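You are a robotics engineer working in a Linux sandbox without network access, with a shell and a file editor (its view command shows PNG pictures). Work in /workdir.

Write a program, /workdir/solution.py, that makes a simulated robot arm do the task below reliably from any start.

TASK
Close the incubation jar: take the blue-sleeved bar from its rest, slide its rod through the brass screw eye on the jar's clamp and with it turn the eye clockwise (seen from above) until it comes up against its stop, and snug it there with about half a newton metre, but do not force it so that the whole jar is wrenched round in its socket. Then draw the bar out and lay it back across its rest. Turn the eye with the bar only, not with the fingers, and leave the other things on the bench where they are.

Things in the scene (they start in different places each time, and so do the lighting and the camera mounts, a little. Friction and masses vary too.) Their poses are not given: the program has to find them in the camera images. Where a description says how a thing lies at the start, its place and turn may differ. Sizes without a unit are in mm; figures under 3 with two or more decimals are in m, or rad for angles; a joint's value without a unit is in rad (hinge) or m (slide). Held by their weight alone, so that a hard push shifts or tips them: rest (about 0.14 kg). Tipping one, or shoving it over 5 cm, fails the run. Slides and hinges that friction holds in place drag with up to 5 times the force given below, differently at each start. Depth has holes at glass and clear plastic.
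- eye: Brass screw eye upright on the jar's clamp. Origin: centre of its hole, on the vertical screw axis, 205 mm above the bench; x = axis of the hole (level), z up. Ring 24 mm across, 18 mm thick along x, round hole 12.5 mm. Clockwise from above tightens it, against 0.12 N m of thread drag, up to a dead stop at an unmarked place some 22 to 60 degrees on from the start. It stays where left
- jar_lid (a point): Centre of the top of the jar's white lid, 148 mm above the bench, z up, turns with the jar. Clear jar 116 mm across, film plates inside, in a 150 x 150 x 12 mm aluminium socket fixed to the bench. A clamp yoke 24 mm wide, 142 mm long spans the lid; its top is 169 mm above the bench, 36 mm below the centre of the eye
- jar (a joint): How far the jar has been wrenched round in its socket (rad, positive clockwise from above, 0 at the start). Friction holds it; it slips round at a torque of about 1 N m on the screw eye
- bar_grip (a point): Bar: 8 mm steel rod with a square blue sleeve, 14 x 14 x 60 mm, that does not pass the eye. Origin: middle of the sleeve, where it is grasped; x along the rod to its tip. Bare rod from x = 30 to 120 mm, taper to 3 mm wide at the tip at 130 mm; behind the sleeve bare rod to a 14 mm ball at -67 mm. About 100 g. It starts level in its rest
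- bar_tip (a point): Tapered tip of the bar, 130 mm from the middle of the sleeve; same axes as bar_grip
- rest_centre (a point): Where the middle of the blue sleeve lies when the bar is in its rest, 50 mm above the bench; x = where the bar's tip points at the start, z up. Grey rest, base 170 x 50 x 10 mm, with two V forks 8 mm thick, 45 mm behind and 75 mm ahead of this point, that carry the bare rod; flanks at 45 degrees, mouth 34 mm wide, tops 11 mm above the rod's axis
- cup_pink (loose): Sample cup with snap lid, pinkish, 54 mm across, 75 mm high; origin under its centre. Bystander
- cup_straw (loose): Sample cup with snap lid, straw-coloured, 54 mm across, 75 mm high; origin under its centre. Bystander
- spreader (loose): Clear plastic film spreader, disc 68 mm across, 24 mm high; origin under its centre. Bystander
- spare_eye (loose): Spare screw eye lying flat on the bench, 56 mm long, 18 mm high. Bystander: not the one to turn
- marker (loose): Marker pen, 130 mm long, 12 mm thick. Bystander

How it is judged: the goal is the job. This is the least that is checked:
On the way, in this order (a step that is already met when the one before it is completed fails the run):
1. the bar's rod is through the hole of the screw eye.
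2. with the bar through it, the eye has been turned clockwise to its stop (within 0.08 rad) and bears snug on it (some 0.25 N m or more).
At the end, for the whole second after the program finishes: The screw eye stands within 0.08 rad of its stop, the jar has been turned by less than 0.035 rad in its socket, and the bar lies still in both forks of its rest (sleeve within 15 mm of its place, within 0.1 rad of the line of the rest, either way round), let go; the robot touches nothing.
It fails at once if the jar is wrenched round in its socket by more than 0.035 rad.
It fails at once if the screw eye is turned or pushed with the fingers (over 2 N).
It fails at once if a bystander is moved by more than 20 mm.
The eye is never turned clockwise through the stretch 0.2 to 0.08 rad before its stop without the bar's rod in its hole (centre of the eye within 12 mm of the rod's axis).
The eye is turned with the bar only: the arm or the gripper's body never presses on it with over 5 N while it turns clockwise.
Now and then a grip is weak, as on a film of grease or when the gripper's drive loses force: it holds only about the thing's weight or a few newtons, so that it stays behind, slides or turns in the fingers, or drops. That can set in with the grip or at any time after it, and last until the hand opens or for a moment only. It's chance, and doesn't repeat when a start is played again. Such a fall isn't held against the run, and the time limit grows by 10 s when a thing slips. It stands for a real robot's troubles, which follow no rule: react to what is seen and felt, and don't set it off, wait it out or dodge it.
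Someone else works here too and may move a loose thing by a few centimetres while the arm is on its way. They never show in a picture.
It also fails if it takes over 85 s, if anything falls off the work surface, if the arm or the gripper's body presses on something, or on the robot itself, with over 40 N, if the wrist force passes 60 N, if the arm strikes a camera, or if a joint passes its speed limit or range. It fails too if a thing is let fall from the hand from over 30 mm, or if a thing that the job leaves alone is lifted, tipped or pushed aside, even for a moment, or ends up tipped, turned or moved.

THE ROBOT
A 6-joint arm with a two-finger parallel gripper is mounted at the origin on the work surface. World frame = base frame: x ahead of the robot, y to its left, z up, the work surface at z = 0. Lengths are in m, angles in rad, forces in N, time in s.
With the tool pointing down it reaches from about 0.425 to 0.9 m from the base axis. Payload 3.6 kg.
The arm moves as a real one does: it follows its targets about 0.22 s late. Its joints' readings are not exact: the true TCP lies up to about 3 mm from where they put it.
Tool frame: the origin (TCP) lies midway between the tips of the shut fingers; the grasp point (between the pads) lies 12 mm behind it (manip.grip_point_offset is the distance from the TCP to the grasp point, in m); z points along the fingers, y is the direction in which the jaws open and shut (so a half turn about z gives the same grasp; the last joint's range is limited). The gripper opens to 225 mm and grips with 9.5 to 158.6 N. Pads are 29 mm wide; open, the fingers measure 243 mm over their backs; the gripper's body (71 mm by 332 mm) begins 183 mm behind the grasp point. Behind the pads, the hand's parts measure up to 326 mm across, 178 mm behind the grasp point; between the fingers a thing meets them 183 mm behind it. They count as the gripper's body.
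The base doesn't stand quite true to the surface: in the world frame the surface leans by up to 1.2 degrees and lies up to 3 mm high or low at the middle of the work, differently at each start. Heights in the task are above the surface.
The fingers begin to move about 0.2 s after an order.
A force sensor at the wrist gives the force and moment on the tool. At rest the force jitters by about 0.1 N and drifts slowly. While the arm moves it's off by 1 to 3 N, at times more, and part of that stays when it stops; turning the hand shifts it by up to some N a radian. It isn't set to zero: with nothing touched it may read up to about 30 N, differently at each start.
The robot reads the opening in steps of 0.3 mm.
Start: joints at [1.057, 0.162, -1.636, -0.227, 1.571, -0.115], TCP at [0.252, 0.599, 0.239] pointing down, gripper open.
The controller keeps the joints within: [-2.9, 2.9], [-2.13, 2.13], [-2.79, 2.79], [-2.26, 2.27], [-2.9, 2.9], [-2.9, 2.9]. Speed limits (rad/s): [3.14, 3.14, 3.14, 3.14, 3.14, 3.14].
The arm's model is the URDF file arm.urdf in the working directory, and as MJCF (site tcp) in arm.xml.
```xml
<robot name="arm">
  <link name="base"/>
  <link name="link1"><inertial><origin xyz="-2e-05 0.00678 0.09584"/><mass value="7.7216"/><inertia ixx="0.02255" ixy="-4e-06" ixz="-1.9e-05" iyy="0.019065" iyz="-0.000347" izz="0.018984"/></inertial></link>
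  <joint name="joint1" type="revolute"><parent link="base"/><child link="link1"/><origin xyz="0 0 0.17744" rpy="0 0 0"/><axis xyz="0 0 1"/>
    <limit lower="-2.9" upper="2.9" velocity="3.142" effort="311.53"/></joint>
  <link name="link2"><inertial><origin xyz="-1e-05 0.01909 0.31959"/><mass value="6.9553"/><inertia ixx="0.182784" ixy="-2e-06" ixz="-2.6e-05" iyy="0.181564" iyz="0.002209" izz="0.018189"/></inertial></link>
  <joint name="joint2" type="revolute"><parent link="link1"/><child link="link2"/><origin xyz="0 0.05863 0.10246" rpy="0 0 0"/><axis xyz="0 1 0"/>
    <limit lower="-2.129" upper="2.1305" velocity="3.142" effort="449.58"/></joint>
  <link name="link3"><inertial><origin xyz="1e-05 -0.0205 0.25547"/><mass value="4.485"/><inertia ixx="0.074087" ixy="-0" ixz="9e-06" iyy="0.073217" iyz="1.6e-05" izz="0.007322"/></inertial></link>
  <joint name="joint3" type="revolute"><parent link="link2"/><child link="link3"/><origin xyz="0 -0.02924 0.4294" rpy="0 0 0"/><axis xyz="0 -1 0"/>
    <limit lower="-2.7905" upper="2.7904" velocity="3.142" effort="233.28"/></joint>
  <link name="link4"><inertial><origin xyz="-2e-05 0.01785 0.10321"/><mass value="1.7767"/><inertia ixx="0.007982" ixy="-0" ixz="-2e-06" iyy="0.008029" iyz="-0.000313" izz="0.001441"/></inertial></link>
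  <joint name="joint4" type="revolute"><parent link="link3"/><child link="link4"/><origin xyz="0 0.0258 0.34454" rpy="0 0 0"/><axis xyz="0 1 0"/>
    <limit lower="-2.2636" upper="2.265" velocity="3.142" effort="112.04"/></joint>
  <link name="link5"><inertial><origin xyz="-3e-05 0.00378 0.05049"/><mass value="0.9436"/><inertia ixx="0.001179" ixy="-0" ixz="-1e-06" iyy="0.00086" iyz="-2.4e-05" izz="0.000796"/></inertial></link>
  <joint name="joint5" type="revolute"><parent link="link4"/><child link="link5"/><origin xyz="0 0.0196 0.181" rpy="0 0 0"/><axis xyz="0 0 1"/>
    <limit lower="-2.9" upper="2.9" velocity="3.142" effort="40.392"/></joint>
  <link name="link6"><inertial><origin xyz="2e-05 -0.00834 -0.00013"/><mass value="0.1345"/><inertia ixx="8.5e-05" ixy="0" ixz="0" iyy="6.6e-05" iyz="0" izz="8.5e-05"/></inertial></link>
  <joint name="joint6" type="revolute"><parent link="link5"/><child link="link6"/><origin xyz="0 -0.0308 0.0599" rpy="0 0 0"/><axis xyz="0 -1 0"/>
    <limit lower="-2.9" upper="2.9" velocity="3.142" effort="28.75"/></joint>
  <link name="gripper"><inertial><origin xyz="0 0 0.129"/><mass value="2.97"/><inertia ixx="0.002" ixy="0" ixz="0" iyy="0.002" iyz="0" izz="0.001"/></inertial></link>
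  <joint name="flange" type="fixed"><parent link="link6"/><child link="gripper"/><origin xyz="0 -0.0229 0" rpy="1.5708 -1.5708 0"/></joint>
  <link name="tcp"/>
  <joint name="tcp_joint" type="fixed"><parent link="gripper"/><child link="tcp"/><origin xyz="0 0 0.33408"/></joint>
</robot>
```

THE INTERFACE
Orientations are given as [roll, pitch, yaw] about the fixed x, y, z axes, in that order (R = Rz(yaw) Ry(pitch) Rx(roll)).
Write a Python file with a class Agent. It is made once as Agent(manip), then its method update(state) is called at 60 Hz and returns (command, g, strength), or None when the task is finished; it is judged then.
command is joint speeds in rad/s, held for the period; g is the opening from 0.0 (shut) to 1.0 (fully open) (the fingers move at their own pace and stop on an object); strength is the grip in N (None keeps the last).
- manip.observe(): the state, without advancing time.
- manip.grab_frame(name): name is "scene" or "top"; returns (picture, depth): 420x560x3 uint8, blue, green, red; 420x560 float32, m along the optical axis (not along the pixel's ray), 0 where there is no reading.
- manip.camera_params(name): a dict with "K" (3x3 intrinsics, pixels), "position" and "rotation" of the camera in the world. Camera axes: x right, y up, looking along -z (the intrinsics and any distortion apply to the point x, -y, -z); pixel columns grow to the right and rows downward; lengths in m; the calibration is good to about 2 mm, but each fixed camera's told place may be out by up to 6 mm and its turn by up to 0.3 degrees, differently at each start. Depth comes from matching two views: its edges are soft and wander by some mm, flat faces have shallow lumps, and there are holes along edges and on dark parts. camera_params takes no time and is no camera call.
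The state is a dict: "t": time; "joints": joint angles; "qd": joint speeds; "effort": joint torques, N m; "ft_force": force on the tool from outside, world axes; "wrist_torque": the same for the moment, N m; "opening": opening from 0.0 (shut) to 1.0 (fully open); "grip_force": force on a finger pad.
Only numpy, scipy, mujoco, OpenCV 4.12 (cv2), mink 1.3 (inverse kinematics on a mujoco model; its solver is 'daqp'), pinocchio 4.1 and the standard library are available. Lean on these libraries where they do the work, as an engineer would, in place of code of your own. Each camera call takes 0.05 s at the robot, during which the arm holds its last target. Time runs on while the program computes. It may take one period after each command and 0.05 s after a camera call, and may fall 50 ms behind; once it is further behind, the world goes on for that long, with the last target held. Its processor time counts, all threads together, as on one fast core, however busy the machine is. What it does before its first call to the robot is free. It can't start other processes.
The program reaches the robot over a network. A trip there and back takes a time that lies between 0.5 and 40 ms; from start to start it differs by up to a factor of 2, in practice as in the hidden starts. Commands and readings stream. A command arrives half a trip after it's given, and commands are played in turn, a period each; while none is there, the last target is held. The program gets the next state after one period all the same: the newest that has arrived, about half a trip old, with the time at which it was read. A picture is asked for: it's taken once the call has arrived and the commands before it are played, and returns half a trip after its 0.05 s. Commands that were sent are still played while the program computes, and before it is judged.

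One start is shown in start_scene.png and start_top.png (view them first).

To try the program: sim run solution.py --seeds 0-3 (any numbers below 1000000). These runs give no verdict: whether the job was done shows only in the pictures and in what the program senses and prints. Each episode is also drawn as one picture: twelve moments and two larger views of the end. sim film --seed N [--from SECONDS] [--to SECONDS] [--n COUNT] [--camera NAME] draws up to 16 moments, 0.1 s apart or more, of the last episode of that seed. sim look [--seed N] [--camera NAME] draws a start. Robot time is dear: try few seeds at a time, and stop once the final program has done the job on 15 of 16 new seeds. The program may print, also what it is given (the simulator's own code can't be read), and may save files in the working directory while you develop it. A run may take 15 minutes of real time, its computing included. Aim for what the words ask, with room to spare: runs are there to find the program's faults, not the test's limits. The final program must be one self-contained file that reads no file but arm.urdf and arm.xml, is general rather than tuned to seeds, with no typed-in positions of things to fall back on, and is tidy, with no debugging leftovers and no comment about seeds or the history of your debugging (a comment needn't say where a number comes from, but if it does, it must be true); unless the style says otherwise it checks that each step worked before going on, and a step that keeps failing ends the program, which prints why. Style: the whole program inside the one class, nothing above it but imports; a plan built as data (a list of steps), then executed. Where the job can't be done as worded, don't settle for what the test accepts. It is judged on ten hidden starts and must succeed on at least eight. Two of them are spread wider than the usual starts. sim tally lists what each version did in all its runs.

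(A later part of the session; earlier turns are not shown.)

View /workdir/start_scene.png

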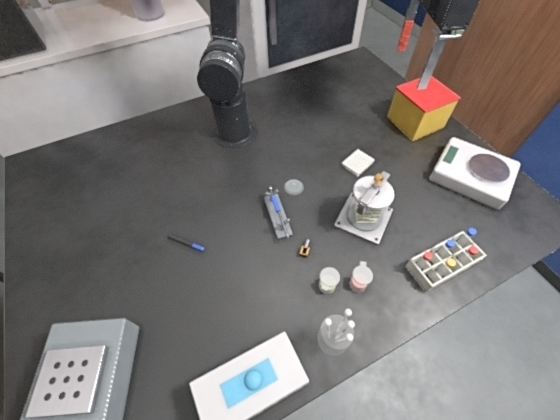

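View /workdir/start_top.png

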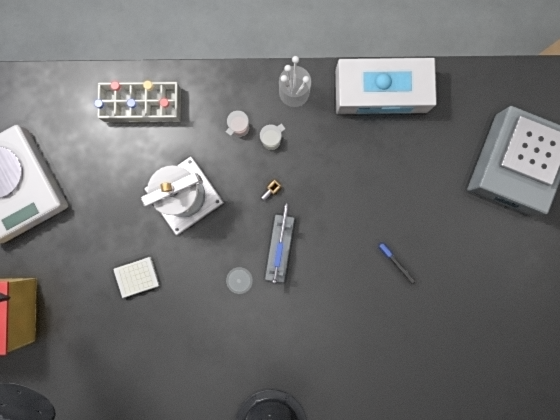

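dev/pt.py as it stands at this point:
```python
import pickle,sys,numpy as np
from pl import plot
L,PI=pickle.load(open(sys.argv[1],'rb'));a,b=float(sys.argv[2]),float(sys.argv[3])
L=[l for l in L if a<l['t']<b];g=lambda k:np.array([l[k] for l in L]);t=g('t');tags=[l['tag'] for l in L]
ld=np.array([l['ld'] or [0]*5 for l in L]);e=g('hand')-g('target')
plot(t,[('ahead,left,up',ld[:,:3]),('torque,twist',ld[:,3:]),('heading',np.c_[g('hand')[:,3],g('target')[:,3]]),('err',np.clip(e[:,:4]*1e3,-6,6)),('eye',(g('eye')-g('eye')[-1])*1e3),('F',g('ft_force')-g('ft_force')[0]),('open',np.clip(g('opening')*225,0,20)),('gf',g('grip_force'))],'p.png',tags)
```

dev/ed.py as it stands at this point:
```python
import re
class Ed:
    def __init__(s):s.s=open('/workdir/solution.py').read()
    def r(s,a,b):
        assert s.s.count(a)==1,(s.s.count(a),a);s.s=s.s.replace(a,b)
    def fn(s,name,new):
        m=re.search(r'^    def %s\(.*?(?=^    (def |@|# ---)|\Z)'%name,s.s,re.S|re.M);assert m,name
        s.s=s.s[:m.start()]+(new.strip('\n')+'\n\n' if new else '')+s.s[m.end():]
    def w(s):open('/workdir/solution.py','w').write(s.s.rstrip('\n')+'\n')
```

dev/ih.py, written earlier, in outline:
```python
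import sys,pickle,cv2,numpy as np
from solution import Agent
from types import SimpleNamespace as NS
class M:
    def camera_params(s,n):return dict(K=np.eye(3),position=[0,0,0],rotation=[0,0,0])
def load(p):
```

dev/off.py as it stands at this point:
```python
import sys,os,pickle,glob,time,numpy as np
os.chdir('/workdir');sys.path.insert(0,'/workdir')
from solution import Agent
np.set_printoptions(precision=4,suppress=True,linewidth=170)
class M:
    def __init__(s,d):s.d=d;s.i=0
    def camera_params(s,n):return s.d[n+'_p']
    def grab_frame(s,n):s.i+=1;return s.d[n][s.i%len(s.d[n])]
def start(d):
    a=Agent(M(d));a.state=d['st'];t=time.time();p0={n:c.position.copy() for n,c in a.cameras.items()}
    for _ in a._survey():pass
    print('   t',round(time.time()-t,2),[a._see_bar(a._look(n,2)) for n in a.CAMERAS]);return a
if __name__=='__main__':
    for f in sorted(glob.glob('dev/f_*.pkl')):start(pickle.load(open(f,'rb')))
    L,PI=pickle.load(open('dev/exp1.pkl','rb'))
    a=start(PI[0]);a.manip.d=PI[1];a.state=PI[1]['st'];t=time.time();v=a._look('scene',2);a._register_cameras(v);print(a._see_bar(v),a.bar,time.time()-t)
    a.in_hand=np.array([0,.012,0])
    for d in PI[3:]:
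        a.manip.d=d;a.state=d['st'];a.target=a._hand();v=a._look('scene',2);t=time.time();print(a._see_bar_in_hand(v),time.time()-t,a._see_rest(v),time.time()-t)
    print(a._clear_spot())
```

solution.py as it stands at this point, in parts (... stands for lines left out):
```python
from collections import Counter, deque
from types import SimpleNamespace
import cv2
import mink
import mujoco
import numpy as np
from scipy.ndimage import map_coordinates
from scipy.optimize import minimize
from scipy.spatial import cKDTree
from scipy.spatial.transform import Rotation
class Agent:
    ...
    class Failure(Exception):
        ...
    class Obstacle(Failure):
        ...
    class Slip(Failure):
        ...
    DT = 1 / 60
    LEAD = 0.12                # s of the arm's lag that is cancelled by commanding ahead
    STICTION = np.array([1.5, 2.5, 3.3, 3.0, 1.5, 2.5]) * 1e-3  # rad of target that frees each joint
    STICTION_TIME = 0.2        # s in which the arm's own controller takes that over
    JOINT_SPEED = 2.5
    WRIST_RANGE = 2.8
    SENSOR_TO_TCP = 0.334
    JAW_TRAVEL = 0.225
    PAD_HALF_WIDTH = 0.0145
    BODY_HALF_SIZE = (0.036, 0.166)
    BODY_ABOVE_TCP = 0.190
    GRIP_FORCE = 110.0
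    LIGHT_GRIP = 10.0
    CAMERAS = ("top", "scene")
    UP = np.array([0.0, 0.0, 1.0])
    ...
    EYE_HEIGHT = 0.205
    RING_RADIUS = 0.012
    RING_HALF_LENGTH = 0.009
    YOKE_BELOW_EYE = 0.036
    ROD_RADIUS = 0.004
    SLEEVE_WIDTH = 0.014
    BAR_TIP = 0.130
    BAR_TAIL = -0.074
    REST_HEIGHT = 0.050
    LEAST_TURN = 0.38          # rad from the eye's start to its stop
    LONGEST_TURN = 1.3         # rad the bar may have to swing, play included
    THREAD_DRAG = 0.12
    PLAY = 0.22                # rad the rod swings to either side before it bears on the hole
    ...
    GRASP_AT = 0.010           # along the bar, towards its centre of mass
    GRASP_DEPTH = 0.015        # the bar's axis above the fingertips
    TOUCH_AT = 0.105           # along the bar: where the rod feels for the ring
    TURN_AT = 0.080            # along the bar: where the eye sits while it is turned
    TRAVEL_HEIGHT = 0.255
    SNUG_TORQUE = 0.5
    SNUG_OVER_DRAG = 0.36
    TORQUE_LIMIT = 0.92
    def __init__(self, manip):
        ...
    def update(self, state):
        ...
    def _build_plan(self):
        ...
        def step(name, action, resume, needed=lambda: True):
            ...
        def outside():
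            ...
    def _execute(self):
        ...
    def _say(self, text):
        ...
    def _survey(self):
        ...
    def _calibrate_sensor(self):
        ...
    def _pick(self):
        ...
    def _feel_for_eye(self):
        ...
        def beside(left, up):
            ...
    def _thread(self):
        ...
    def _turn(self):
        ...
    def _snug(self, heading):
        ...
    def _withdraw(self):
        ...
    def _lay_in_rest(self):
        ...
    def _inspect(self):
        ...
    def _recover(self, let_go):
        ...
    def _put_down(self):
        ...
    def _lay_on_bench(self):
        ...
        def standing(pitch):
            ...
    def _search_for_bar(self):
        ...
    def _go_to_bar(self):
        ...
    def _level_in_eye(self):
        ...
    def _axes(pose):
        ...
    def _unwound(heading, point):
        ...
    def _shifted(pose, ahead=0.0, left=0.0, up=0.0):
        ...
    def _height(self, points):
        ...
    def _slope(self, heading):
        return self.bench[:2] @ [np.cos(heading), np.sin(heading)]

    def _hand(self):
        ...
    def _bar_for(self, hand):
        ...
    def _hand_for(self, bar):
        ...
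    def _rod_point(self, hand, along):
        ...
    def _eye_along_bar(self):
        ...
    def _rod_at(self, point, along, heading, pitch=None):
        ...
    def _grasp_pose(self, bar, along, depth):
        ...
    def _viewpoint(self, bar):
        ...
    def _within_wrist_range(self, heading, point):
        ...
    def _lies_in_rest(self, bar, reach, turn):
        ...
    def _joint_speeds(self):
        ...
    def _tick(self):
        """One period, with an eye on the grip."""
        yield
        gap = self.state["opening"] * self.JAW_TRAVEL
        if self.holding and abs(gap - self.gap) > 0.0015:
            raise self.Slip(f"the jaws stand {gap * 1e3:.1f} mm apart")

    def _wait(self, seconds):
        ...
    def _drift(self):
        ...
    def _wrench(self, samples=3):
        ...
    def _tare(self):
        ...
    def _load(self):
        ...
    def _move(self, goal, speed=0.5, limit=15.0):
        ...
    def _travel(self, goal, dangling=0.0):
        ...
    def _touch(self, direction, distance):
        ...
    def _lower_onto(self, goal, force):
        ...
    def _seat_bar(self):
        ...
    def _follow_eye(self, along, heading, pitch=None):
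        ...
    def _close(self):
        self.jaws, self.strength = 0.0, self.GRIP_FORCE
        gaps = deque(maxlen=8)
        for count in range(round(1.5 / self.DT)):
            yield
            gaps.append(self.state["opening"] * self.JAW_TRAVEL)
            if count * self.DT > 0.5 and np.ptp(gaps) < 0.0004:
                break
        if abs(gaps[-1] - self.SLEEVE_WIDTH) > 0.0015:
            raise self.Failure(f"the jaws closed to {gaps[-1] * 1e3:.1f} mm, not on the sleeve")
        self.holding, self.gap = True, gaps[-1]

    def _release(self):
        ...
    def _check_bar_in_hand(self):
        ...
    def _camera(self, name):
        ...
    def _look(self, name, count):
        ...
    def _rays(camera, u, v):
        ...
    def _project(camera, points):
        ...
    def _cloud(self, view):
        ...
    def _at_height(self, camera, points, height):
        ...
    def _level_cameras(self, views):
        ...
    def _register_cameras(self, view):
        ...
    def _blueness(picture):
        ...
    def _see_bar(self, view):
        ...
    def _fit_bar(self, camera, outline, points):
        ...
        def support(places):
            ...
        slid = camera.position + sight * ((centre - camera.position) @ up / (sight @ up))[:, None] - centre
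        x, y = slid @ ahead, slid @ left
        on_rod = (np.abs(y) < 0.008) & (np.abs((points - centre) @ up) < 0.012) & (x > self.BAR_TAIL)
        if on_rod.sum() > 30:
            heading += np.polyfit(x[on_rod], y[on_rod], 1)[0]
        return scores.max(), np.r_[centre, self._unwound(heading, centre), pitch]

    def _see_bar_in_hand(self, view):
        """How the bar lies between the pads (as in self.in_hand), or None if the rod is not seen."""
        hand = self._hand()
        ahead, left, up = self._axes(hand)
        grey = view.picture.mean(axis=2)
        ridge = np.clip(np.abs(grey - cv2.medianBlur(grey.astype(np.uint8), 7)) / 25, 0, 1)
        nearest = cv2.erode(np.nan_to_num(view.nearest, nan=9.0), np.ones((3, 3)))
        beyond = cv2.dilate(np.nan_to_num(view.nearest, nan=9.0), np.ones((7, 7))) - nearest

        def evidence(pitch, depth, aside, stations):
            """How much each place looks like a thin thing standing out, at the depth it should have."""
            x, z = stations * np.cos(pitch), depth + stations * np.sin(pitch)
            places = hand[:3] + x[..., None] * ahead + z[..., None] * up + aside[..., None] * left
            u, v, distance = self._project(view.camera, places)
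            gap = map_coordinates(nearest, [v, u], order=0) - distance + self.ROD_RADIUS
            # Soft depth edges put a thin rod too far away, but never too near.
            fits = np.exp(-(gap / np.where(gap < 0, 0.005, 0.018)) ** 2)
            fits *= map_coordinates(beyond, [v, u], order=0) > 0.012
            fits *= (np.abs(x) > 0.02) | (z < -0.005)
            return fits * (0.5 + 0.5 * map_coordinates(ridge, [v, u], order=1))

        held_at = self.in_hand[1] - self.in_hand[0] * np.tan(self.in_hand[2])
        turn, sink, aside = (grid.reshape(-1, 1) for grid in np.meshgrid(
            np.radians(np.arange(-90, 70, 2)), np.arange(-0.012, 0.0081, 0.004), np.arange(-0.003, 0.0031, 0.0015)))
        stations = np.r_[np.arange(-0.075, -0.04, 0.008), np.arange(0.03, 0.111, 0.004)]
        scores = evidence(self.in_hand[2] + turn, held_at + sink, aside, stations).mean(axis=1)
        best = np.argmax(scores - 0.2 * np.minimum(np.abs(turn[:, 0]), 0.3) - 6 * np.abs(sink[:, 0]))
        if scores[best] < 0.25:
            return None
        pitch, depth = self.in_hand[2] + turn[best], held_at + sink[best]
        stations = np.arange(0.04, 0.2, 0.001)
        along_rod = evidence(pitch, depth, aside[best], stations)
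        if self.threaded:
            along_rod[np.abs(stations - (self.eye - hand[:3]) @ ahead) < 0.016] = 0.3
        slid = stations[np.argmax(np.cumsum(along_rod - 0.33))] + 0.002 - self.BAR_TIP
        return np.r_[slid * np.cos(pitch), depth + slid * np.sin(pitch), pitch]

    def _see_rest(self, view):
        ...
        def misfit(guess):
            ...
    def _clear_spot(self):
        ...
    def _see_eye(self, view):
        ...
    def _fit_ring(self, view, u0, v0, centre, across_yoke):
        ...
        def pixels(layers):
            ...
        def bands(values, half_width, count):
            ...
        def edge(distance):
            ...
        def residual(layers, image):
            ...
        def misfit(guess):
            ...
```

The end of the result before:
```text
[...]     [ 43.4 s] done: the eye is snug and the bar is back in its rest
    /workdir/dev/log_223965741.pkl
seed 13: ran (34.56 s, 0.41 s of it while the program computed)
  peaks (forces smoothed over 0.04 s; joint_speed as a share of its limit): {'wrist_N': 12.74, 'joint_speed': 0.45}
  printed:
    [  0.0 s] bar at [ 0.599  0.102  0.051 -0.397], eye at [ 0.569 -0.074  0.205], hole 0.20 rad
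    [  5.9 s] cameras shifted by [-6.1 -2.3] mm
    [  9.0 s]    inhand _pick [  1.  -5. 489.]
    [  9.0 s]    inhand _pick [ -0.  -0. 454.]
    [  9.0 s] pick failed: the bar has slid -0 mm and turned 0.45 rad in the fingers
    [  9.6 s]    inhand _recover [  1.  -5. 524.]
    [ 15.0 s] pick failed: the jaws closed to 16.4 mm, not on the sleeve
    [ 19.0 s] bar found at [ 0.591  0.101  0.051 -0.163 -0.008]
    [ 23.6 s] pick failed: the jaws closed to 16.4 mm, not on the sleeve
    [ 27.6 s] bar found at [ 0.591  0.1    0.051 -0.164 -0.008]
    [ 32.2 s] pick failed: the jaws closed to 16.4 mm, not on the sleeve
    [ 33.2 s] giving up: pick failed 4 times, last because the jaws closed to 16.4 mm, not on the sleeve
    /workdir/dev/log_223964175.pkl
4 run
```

```bash
cd /workdir/dev; python ih.py log_223964175.pkl log_223971812.pkl; python pt.py log_223964175.pkl 5 20; cd ..; sim film --seed 13 --from 7 --to 15 --n 12
```

View /workdir/dev/b.png

View /workdir/dev/p.png

```text
picture: /workdir/pics/part_0_13.png
```

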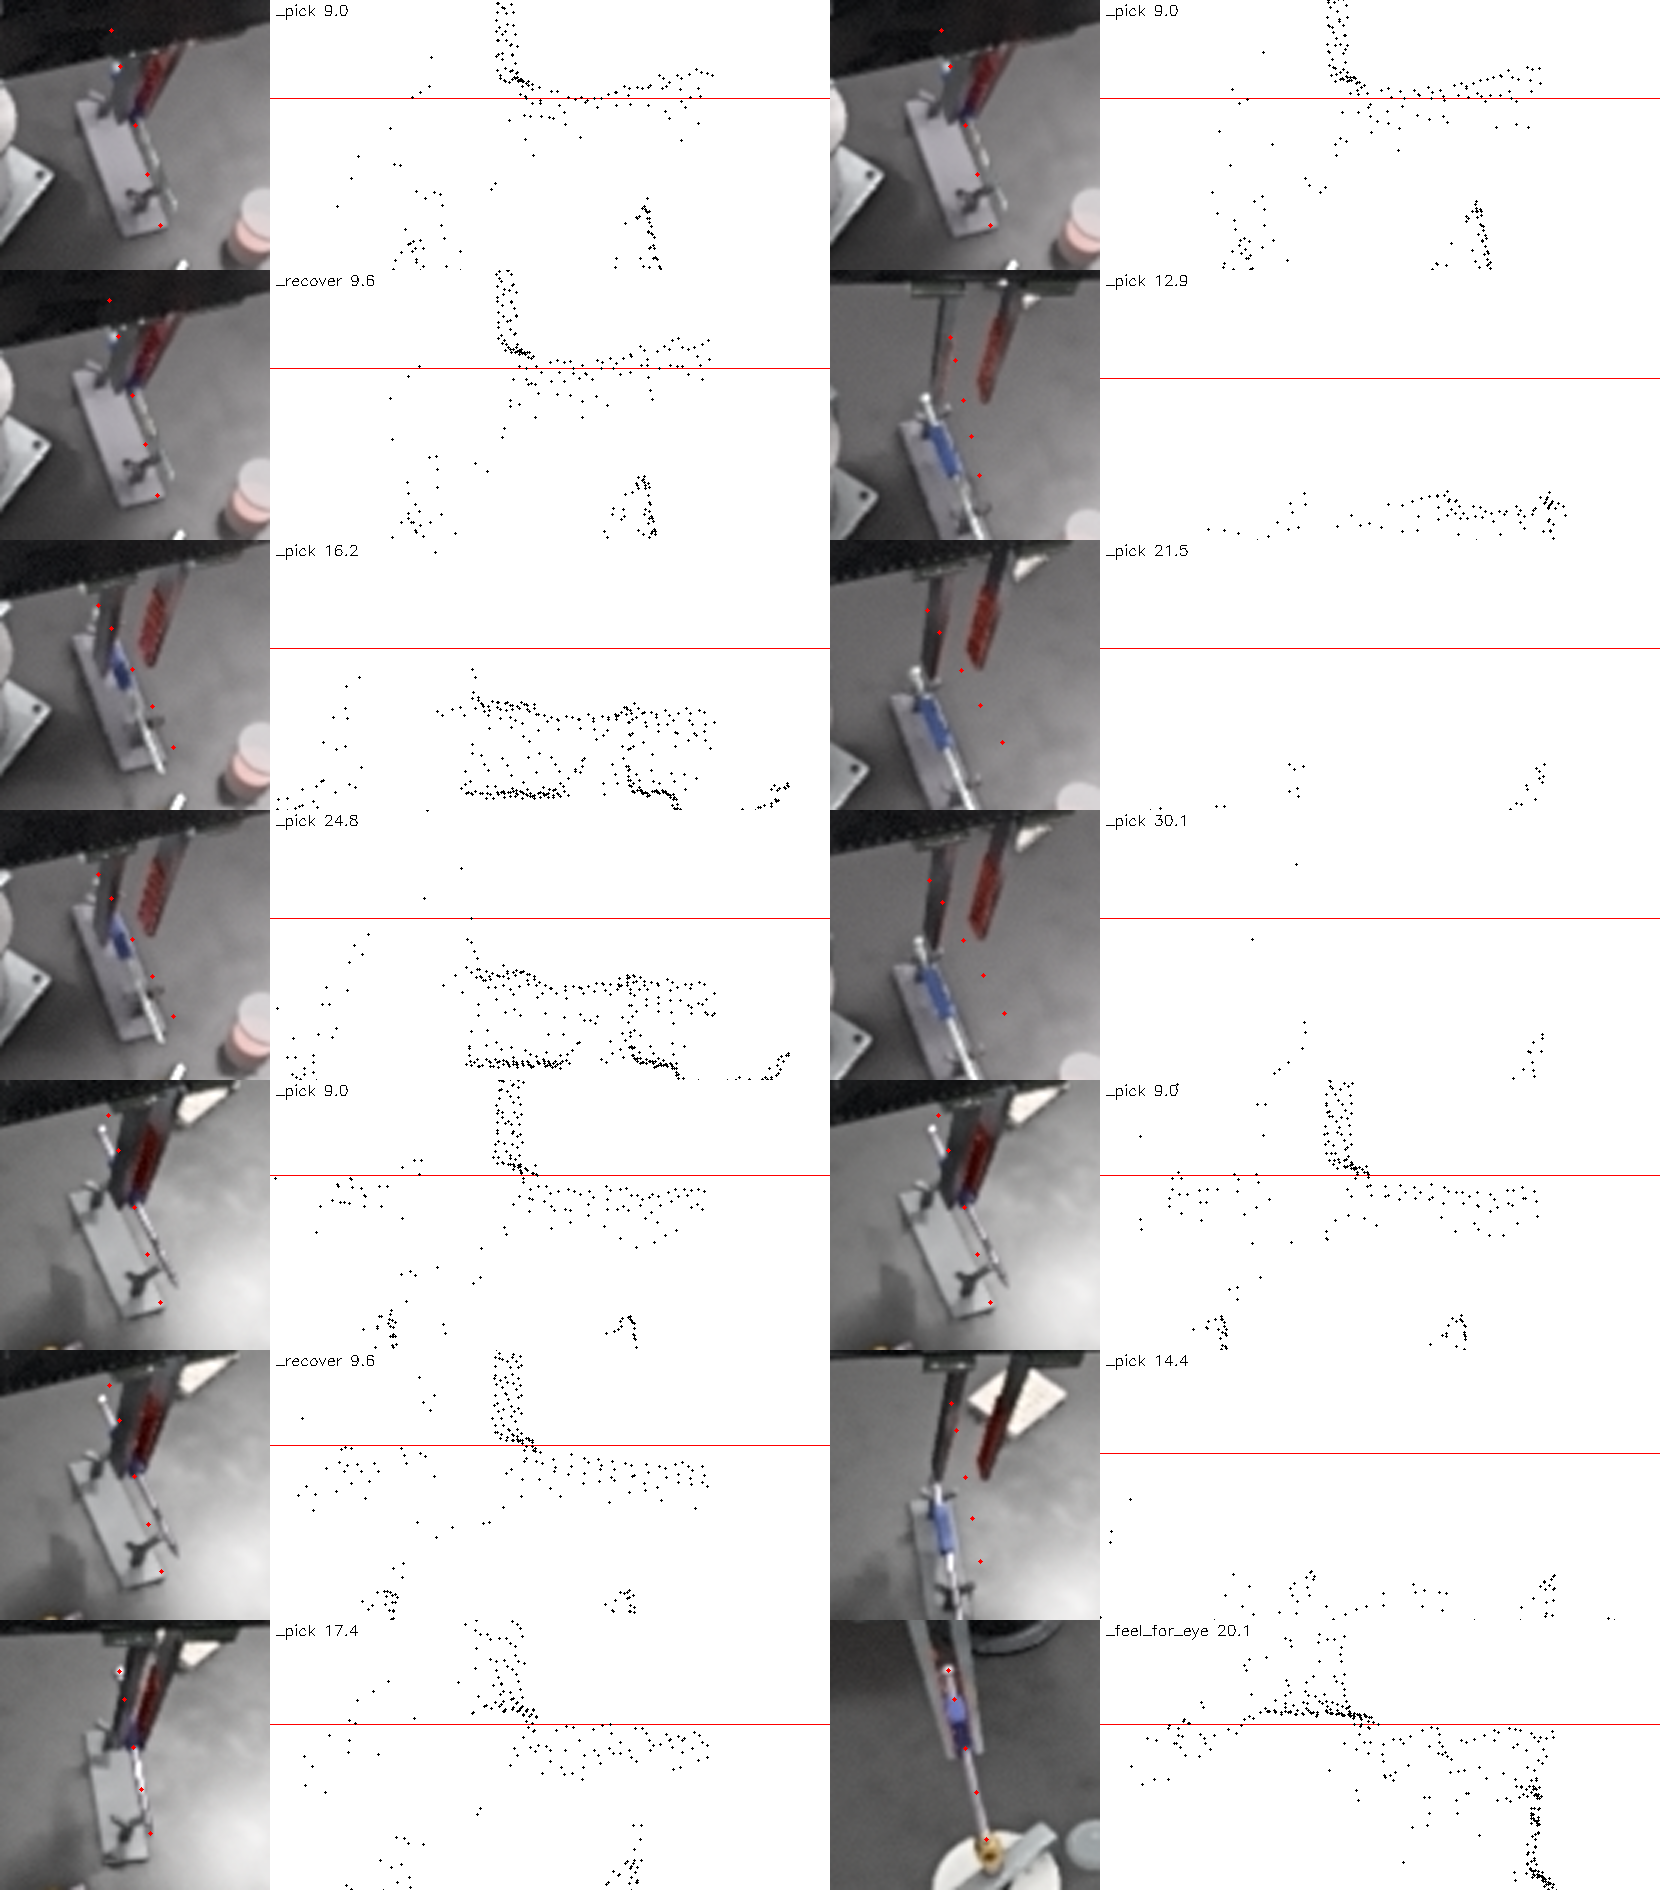

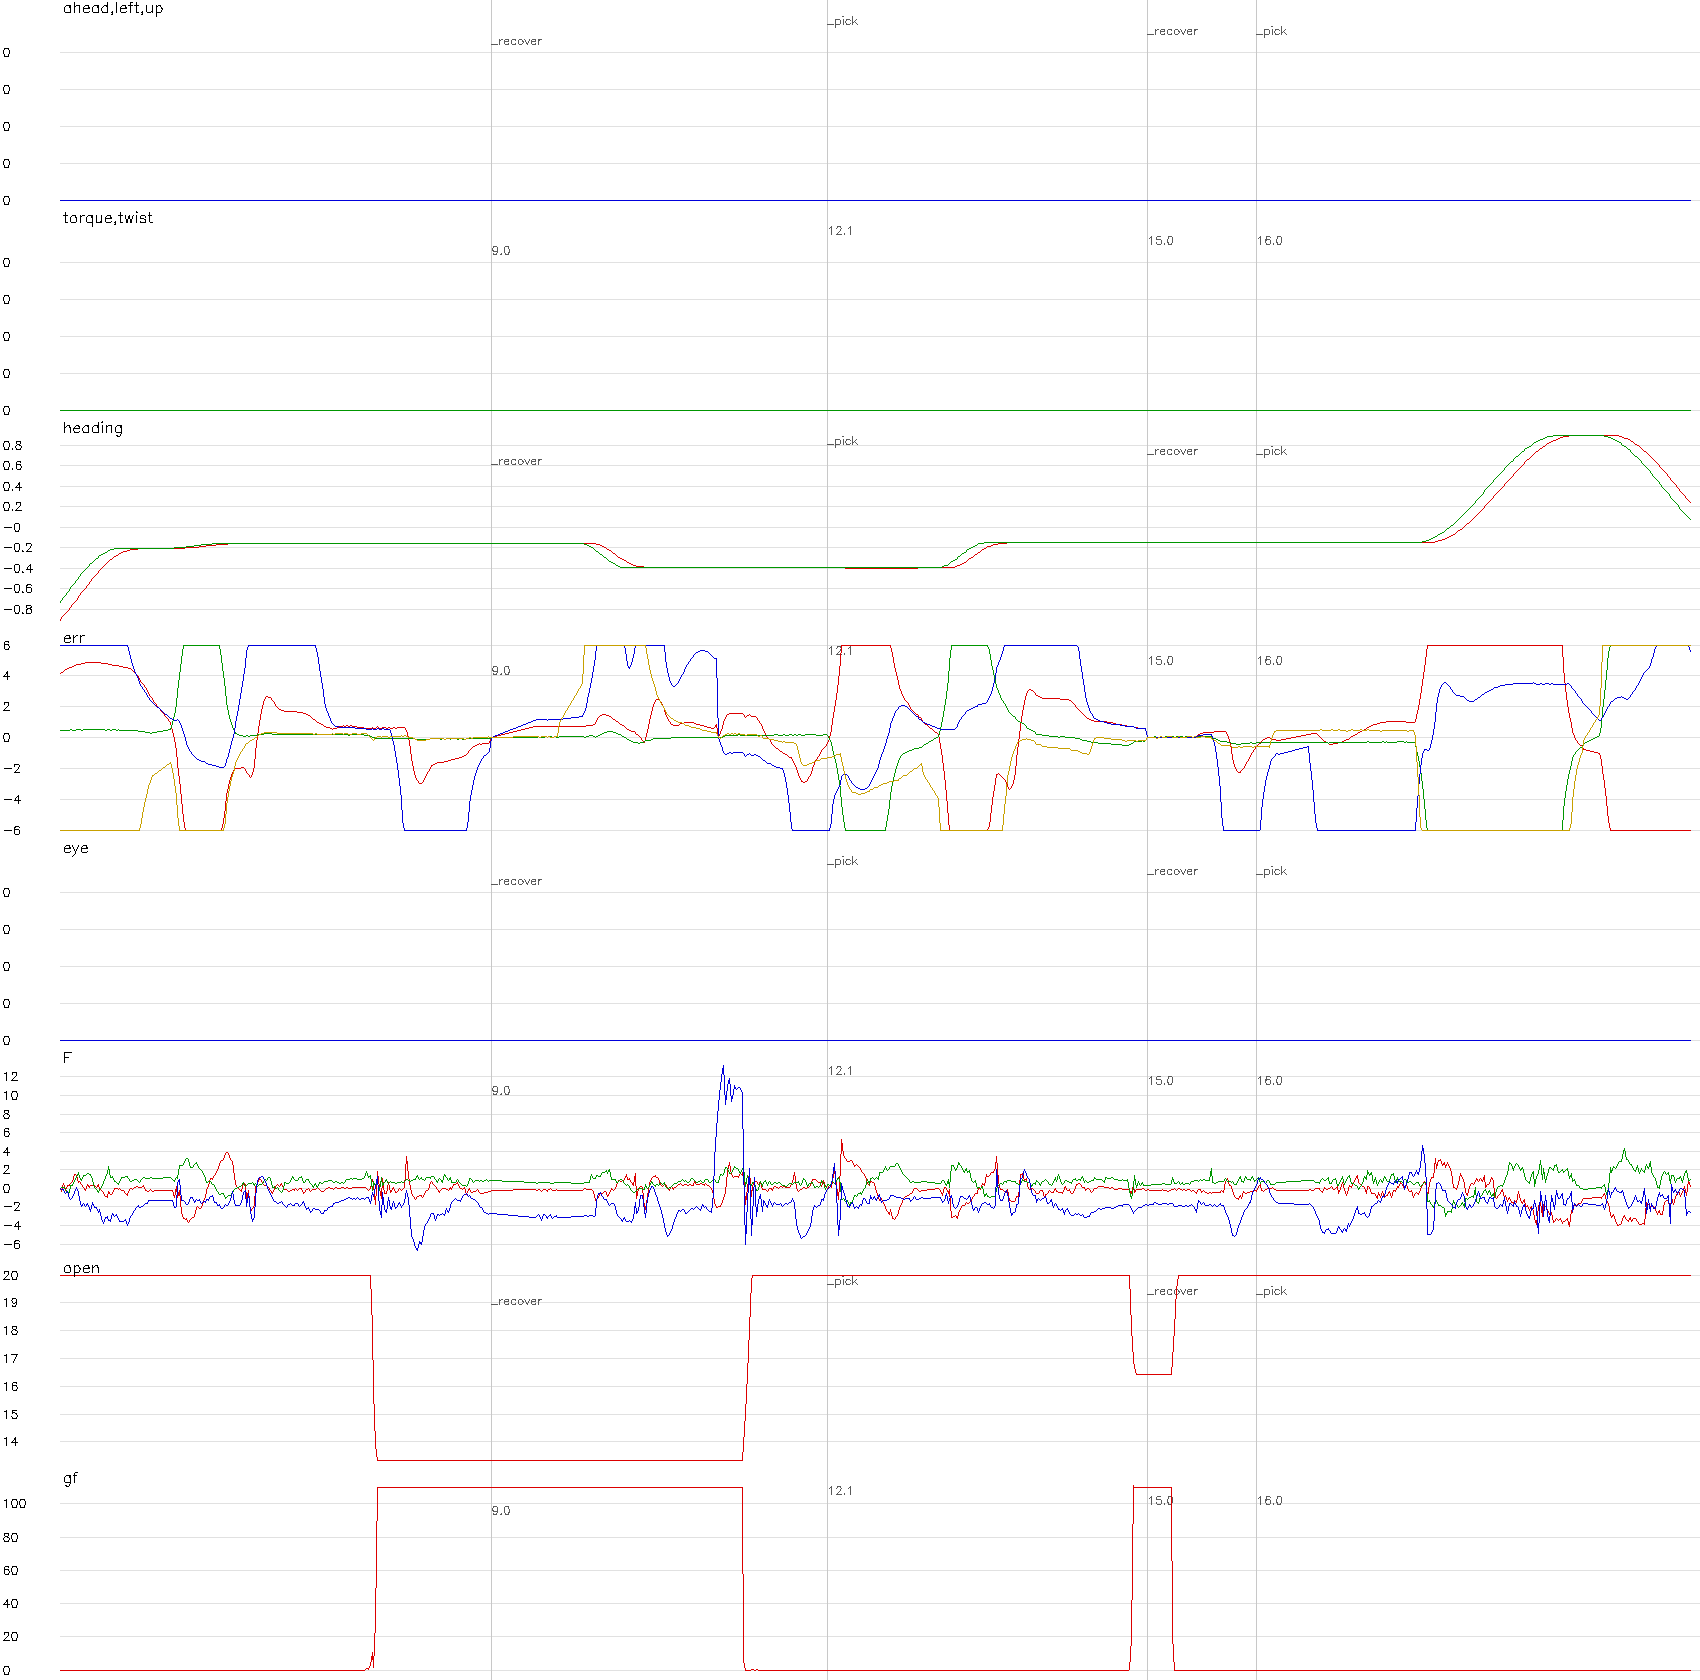

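```bash
cd /workdir/dev; cat > e6.py <<'E'
from ed import Ed
e=Ed()
e.fn('_see_bar','''
    def _rod_detector(self, view):
        """A function that tells, from 0 to 1, how much places in the world look like the rod's axis."""
        grey = view.picture.mean(axis=2)
        ridge = np.clip(np.abs(grey - cv2.medianBlur(grey.astype(np.uint8), 7)) / 25, 0, 1)
        depth = np.where(self._height(self._cloud(view)) > 0.005, view.nearest, 9.0)
        nearest = cv2.erode(depth, np.ones((3, 3)))
        thin = (cv2.dilate(depth, np.ones((7, 7))) - nearest > 0.012).astype(float)

        def evidence(places):
            u, v, distance = self._project(view.camera, places)
            gap = map_coordinates(nearest, [v, u], order=0) - distance + self.ROD_RADIUS
            # Soft depth edges put a thin rod too far away, but never too near.
            fits = np.exp(-(gap / np.where(gap < 0, 0.005, 0.018)) ** 2) * map_coordinates(thin, [v, u], order=0)
            return fits * (0.5 + 0.5 * map_coordinates(ridge, [v, u], order=1))

        return evidence

    def _see_bar(self, view):
        """The pose of the blue thing that has a rod at both ends, or None."""
        evidence = self._rod_detector(view)
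        blue = self._blueness(view.picture)
        count, labels, stats, _ = cv2.connectedComponentsWithStats((blue > 24).astype(np.uint8))
        best_score, best = 0.45, None
        for label in range(1, count):
            if not 25 < stats[label, cv2.CC_STAT_AREA] < 600:
                continue
            v, u = np.nonzero((labels == label) & (blue > 0.5 * np.percentile(blue[labels == label], 90)))
            depths = view.depth[v, u]
            if np.count_nonzero(np.isfinite(depths)) < 10:
                continue
            outline = view.camera.position + self._rays(view.camera, u, v) * np.nanpercentile(depths, 30)
            centre = outline.mean(axis=0)
            if 0.25 < np.linalg.norm(centre[:2]) < 0.95 and 0.0 < self._height(centre) < 0.3:
                score, bar = self._fit_bar(view.camera, outline, evidence)
                if score > best_score:
                    best_score, best = score, bar
        return best
''')
e.fn('_fit_bar','''
    def _fit_bar(self, camera, outline, evidence):
        """Fit the bar to a blue patch: level in the rest, level on the bench, or else at any pitch.

        Returns a score up to 1, and the pose.
        """
        height = self._height(outline.mean(axis=0)) - 0.005
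        flat = self._at_height(camera, outline, height)
        _, spread, directions = np.linalg.svd(flat[:, :2] - flat[:, :2].mean(axis=0), full_matrices=False)
        if not 0.046 < spread[0] * np.sqrt(12 / len(flat)) < 0.085:
            return 0.0, None
        stations = np.r_[np.arange(-0.069, -0.035, 0.004), np.arange(0.036, 0.121, 0.004)]

        def search(level, half_swing, step, pitches):
            centre = self._at_height(camera, flat.mean(axis=0), level)
            swing = np.arctan2(directions[0, 1], directions[0, 0]) + np.arange(-half_swing, half_swing, step)
            heading, pitch = (grid.ravel() for grid in np.meshgrid(np.r_[swing, swing + np.pi], pitches))
            pitch = pitch + self._slope(heading)
            ahead = np.c_[np.cos(heading) * np.cos(pitch), np.sin(heading) * np.cos(pitch), np.sin(pitch)]
            found = evidence(centre + stations[:, None] * ahead[:, None])
            front, tail = found[:, stations > 0].mean(axis=1), found[:, stations < 0].mean(axis=1)
            scores = front ** 0.7 * tail ** 0.3
            best = np.argmax(scores)
            weights = np.maximum(scores - 0.9 * scores[best], 0) * (np.abs(heading - heading[best]) < 0.2) + 1e-12
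            heading, pitch = np.average([heading, pitch], axis=1, weights=weights)
            return scores[best], np.r_[centre, self._unwound(heading, centre), pitch]

        score, bar = search(height, 0.6, 0.025, np.arange(-0.9, 0.91, 0.05))
        for level in (self.REST_HEIGHT, self.SLEEVE_WIDTH / 2):
            if abs(height - level) < 0.008:
                level_score, level_bar = search(level, 0.3, 0.005, [0.0])
                if level_score > 0.8 * score:
                    return max(score, level_score), level_bar
        return score, bar
''')
a=e.s.index("        grey = view.picture.mean(axis=2)",e.s.index("def _see_bar_in_hand"));b=e.s.index("        held_at =")
e.s=e.s[:a]+'''        detector = self._rod_detector(view)

        def evidence(pitch, depth, aside, stations):
            x, z = stations * np.cos(pitch), depth + stations * np.sin(pitch)
            places = hand[:3] + x[..., None] * ahead + z[..., None] * up + aside[..., None] * left
            return detector(places) * ((np.abs(x) > 0.02) | (z < -0.005))

'''+e.s[b:]
e.r("return self.bench[:2] @ [np.cos(heading), np.sin(heading)]","return self.bench[0] * np.cos(heading) + self.bench[1] * np.sin(heading)")
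e.r("""        if self.holding and abs(gap - self.gap) > 0.0015:
            raise self.Slip(f"the jaws stand {gap * 1e3:.1f} mm apart")
""","""        if self.holding and not min(self.gap, self.SLEEVE_WIDTH) - 0.002 < gap < self.gap + 0.0015:
            raise self.Slip(f"the jaws stand {gap * 1e3:.1f} mm apart")
""")
e.r("        if abs(gaps[-1] - self.SLEEVE_WIDTH) > 0.0015:","        if not self.SLEEVE_WIDTH - 0.002 < gaps[-1] < 1.45 * self.SLEEVE_WIDTH:    # it may lie corner up")
e.w()
E
python e6.py; cat > sb.py <<'E'
from ih import *
import glob,time
np.set_printoptions(precision=3,suppress=True,linewidth=220)
for f in sys.argv[1:] or sorted(glob.glob('dev/log_*')):
    PI=pickle.load(open(f,'rb'))[1];print(f)
    for i,p in enumerate(PI):
        if p['st']['opening']<.1:continue
        if i<2:p['bench']=PI[2]['bench'];p['cam']=PI[2]['cam'] if i else p['cam']
        if i==0:continue
        a,v=load(p);sc=[];o=a._fit_bar
        def w(*x):r=o(*x);sc.append(round(float(r[0]),2));return r
        a._fit_bar=w;t=time.time();b=a._see_bar(v);print('  ',p['name'],p['tag'],None if b is None else b-PI[2]['rest'],sc,round(time.time()-t,2))
E
python sb.py; python off.py | head -14
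```

```text
dev/log_223818826.pkl
   scene _survey [ 0.    -0.    -0.     0.011  0.   ] [0.85, 0.0, 0.0, 0.0] 0.04
   scene _pick [-0.001 -0.    -0.     0.034  0.001] [0.59, 0.0, 0.0, 0.0] 0.04
dev/log_223824323.pkl
   scene _survey [ 0.     0.     0.    -0.025  0.   ] [0.85, 0.0, 0.0, 0.0] 0.04
   scene _pick [ 0.001 -0.001  0.    -0.025  0.   ] [0.85, 0.0, 0.0, 0.0] 0.03
   scene _inspect [-0.002 -0.003  0.    -0.023  0.   ] [0.87, 0.0, 0.0, 0.0] 0.03
dev/log_223827320.pkl
   scene _survey [-0.   -0.   -0.   -0.01  0.  ] [0.0, 0.83, 0.0, 0.0] 0.04
   scene _pick [-0.    0.   -0.   -0.01  0.  ] [0.0, 0.82, 0.0, 0.0] 0.03
   scene _inspect [-0.001  0.002 -0.    -0.009  0.   ] [0.0, 0.87, 0.0, 0.0] 0.03
dev/log_223848101.pkl
   scene _survey [-0.     0.     0.     0.005 -0.   ] [0.82, 0.0, 0.0, 0.0] 0.03
   scene _pick [-0.001  0.     0.     0.006 -0.   ] [0.64, 0.0, 0.0, 0.0] 0.03
   scene _inspect [ 0.003  0.004 -0.    -0.003  0.   ] [0.77, 0.0, 0.0, 0.0] 0.03
dev/log_223964175.pkl
   scene _survey [ 0.     0.     0.    -0.002  0.   ] [0.88, 0.0, 0.0, 0.0] 0.03
   scene _pick None [0.0, 0.41, 0.0, 0.0] 0.03
   scene _pick [-0.006 -0.002  0.     0.264  0.001] [0.82, 0.0, 0.0, 0.0] 0.03
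   top _pick None [0.0, 0.0, 0.0, 0.0] 0.02
   scene _pick None [0.0, 0.0, 0.0, 0.0] 0.02
   top _pick [-0.007 -0.002  0.     0.239  0.001] [0.0, 0.0, 0.91, 0.0] 0.03
   scene _pick [-0.005 -0.003  0.     0.259  0.001] [0.0, 0.9, 0.0, 0.0] 0.03
   top _pick None [0.0, 0.0, 0.0, 0.0] 0.02
   scene _pick None [0.0, 0.0, 0.0, 0.0] 0.02
   top _pick [-0.007 -0.002  0.     0.243  0.001] [0.0, 0.0, 0.92, 0.0] 0.03
   scene _pick [-0.007 -0.003  0.     0.258  0.001] [0.93, 0.0, 0.0, 0.0] 0.03
dev/log_223965741.pkl
   scene _survey [-0.     0.     0.     0.014 -0.   ] [0.82, 0.0, 0.0, 0.0] 0.04
   scene _pick None [0.42, 0.0, 0.0, 0.0] 0.03
   scene _inspect [-0.001 -0.001  0.     0.007 -0.   ] [0.66, 0.0, 0.0, 0.0] 0.03
dev/log_223966756.pkl
   scene _survey [ 0.     0.     0.     0.001 -0.   ] [0.0, 0.92, 0.0, 0.0] 0.03
   scene _pick [ 0.003  0.001 -0.    -0.006 -0.   ] [0.0, 0.62, 0.0, 0.0] 0.03
   scene _inspect [ 0.001 -0.004 -0.    -0.021 -0.   ] [0.0, 0.78, 0.0, 0.0] 0.03
dev/log_223971812.pkl
   scene _survey [ 0.    -0.    -0.     0.015  0.   ] [0.84, 0.0, 0.0, 0.0] 0.03
   scene _pick [-0.001 -0.    -0.     0.02   0.   ] [0.61, 0.0, 0.0, 0.0] 0.03
   scene _pick [-0.002  0.001 -0.     0.016  0.   ] [0.8, 0.0, 0.0, 0.0] 0.03
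   scene _inspect [-0.001  0.    -0.     0.013  0.   ] [0.65, 0.0, 0.0, 0.0] 0.03
[  0.0 s] bar at [ 0.526 -0.052  0.049 -0.353], eye at [0.636 0.143 0.207], hole -0.13 rad
   t 0.32 [array([ 0.5265, -0.0522,  0.0488, -0.3531, -0.0017]), array([ 0.5263, -0.0521,  0.0488, -0.3402, -0.0015])]
[  0.0 s] bar at [ 0.567  0.144  0.05  -0.074], eye at [ 0.557 -0.116  0.205], hole 0.44 rad
   t 0.31 [array([ 0.5669,  0.1441,  0.0502, -0.075 , -0.0185]), array([ 0.5669,  0.144 ,  0.0502, -0.0657, -0.0185])]
[  0.0 s] bar at [ 0.477  0.218  0.048 -0.271], eye at [ 0.545 -0.094  0.204], hole 0.29 rad
   t 0.33 [array([ 0.4767,  0.2178,  0.0484, -0.2692,  0.0183]), array([ 0.4765,  0.218 ,  0.0484, -0.2515,  0.0184])]
[  0.0 s] bar at [ 0.522 -0.119  0.051  0.18 ], eye at [0.607 0.099 0.209], hole 0.20 rad
   t 0.35 [array([ 0.5219, -0.1186,  0.0508,  0.1805, -0.0007]), array([ 0.522 , -0.1186,  0.0508,  0.2027, -0.0004])]
[  0.0 s] bar at [ 0.532  0.14   0.052 -0.375], eye at [ 0.503 -0.176  0.202], hole -0.16 rad
   t 0.33 [array([ 0.5318,  0.1397,  0.0517, -0.3743, -0.008 ]), array([ 0.5319,  0.1397,  0.0517, -0.3544, -0.0078])]
[  0.0 s] bar at [ 0.469 -0.125  0.052 -0.264], eye at [0.529 0.153 0.205], hole -0.16 rad
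   t 0.36 [array([ 0.4695, -0.1252,  0.0518, -0.2646, -0.0131]), array([ 0.4695, -0.1252,  0.0518, -0.2776, -0.013 ])]
[  0.0 s] bar at [ 0.522 -0.119  0.051  0.184], eye at [0.607 0.099 0.209], hole 0.22 rad
   t 0.34 [array([ 0.522 , -0.1186,  0.0508,  0.1844, -0.0004]), array([ 0.522 , -0.1186,  0.0508,  0.1955, -0.0003])]
```

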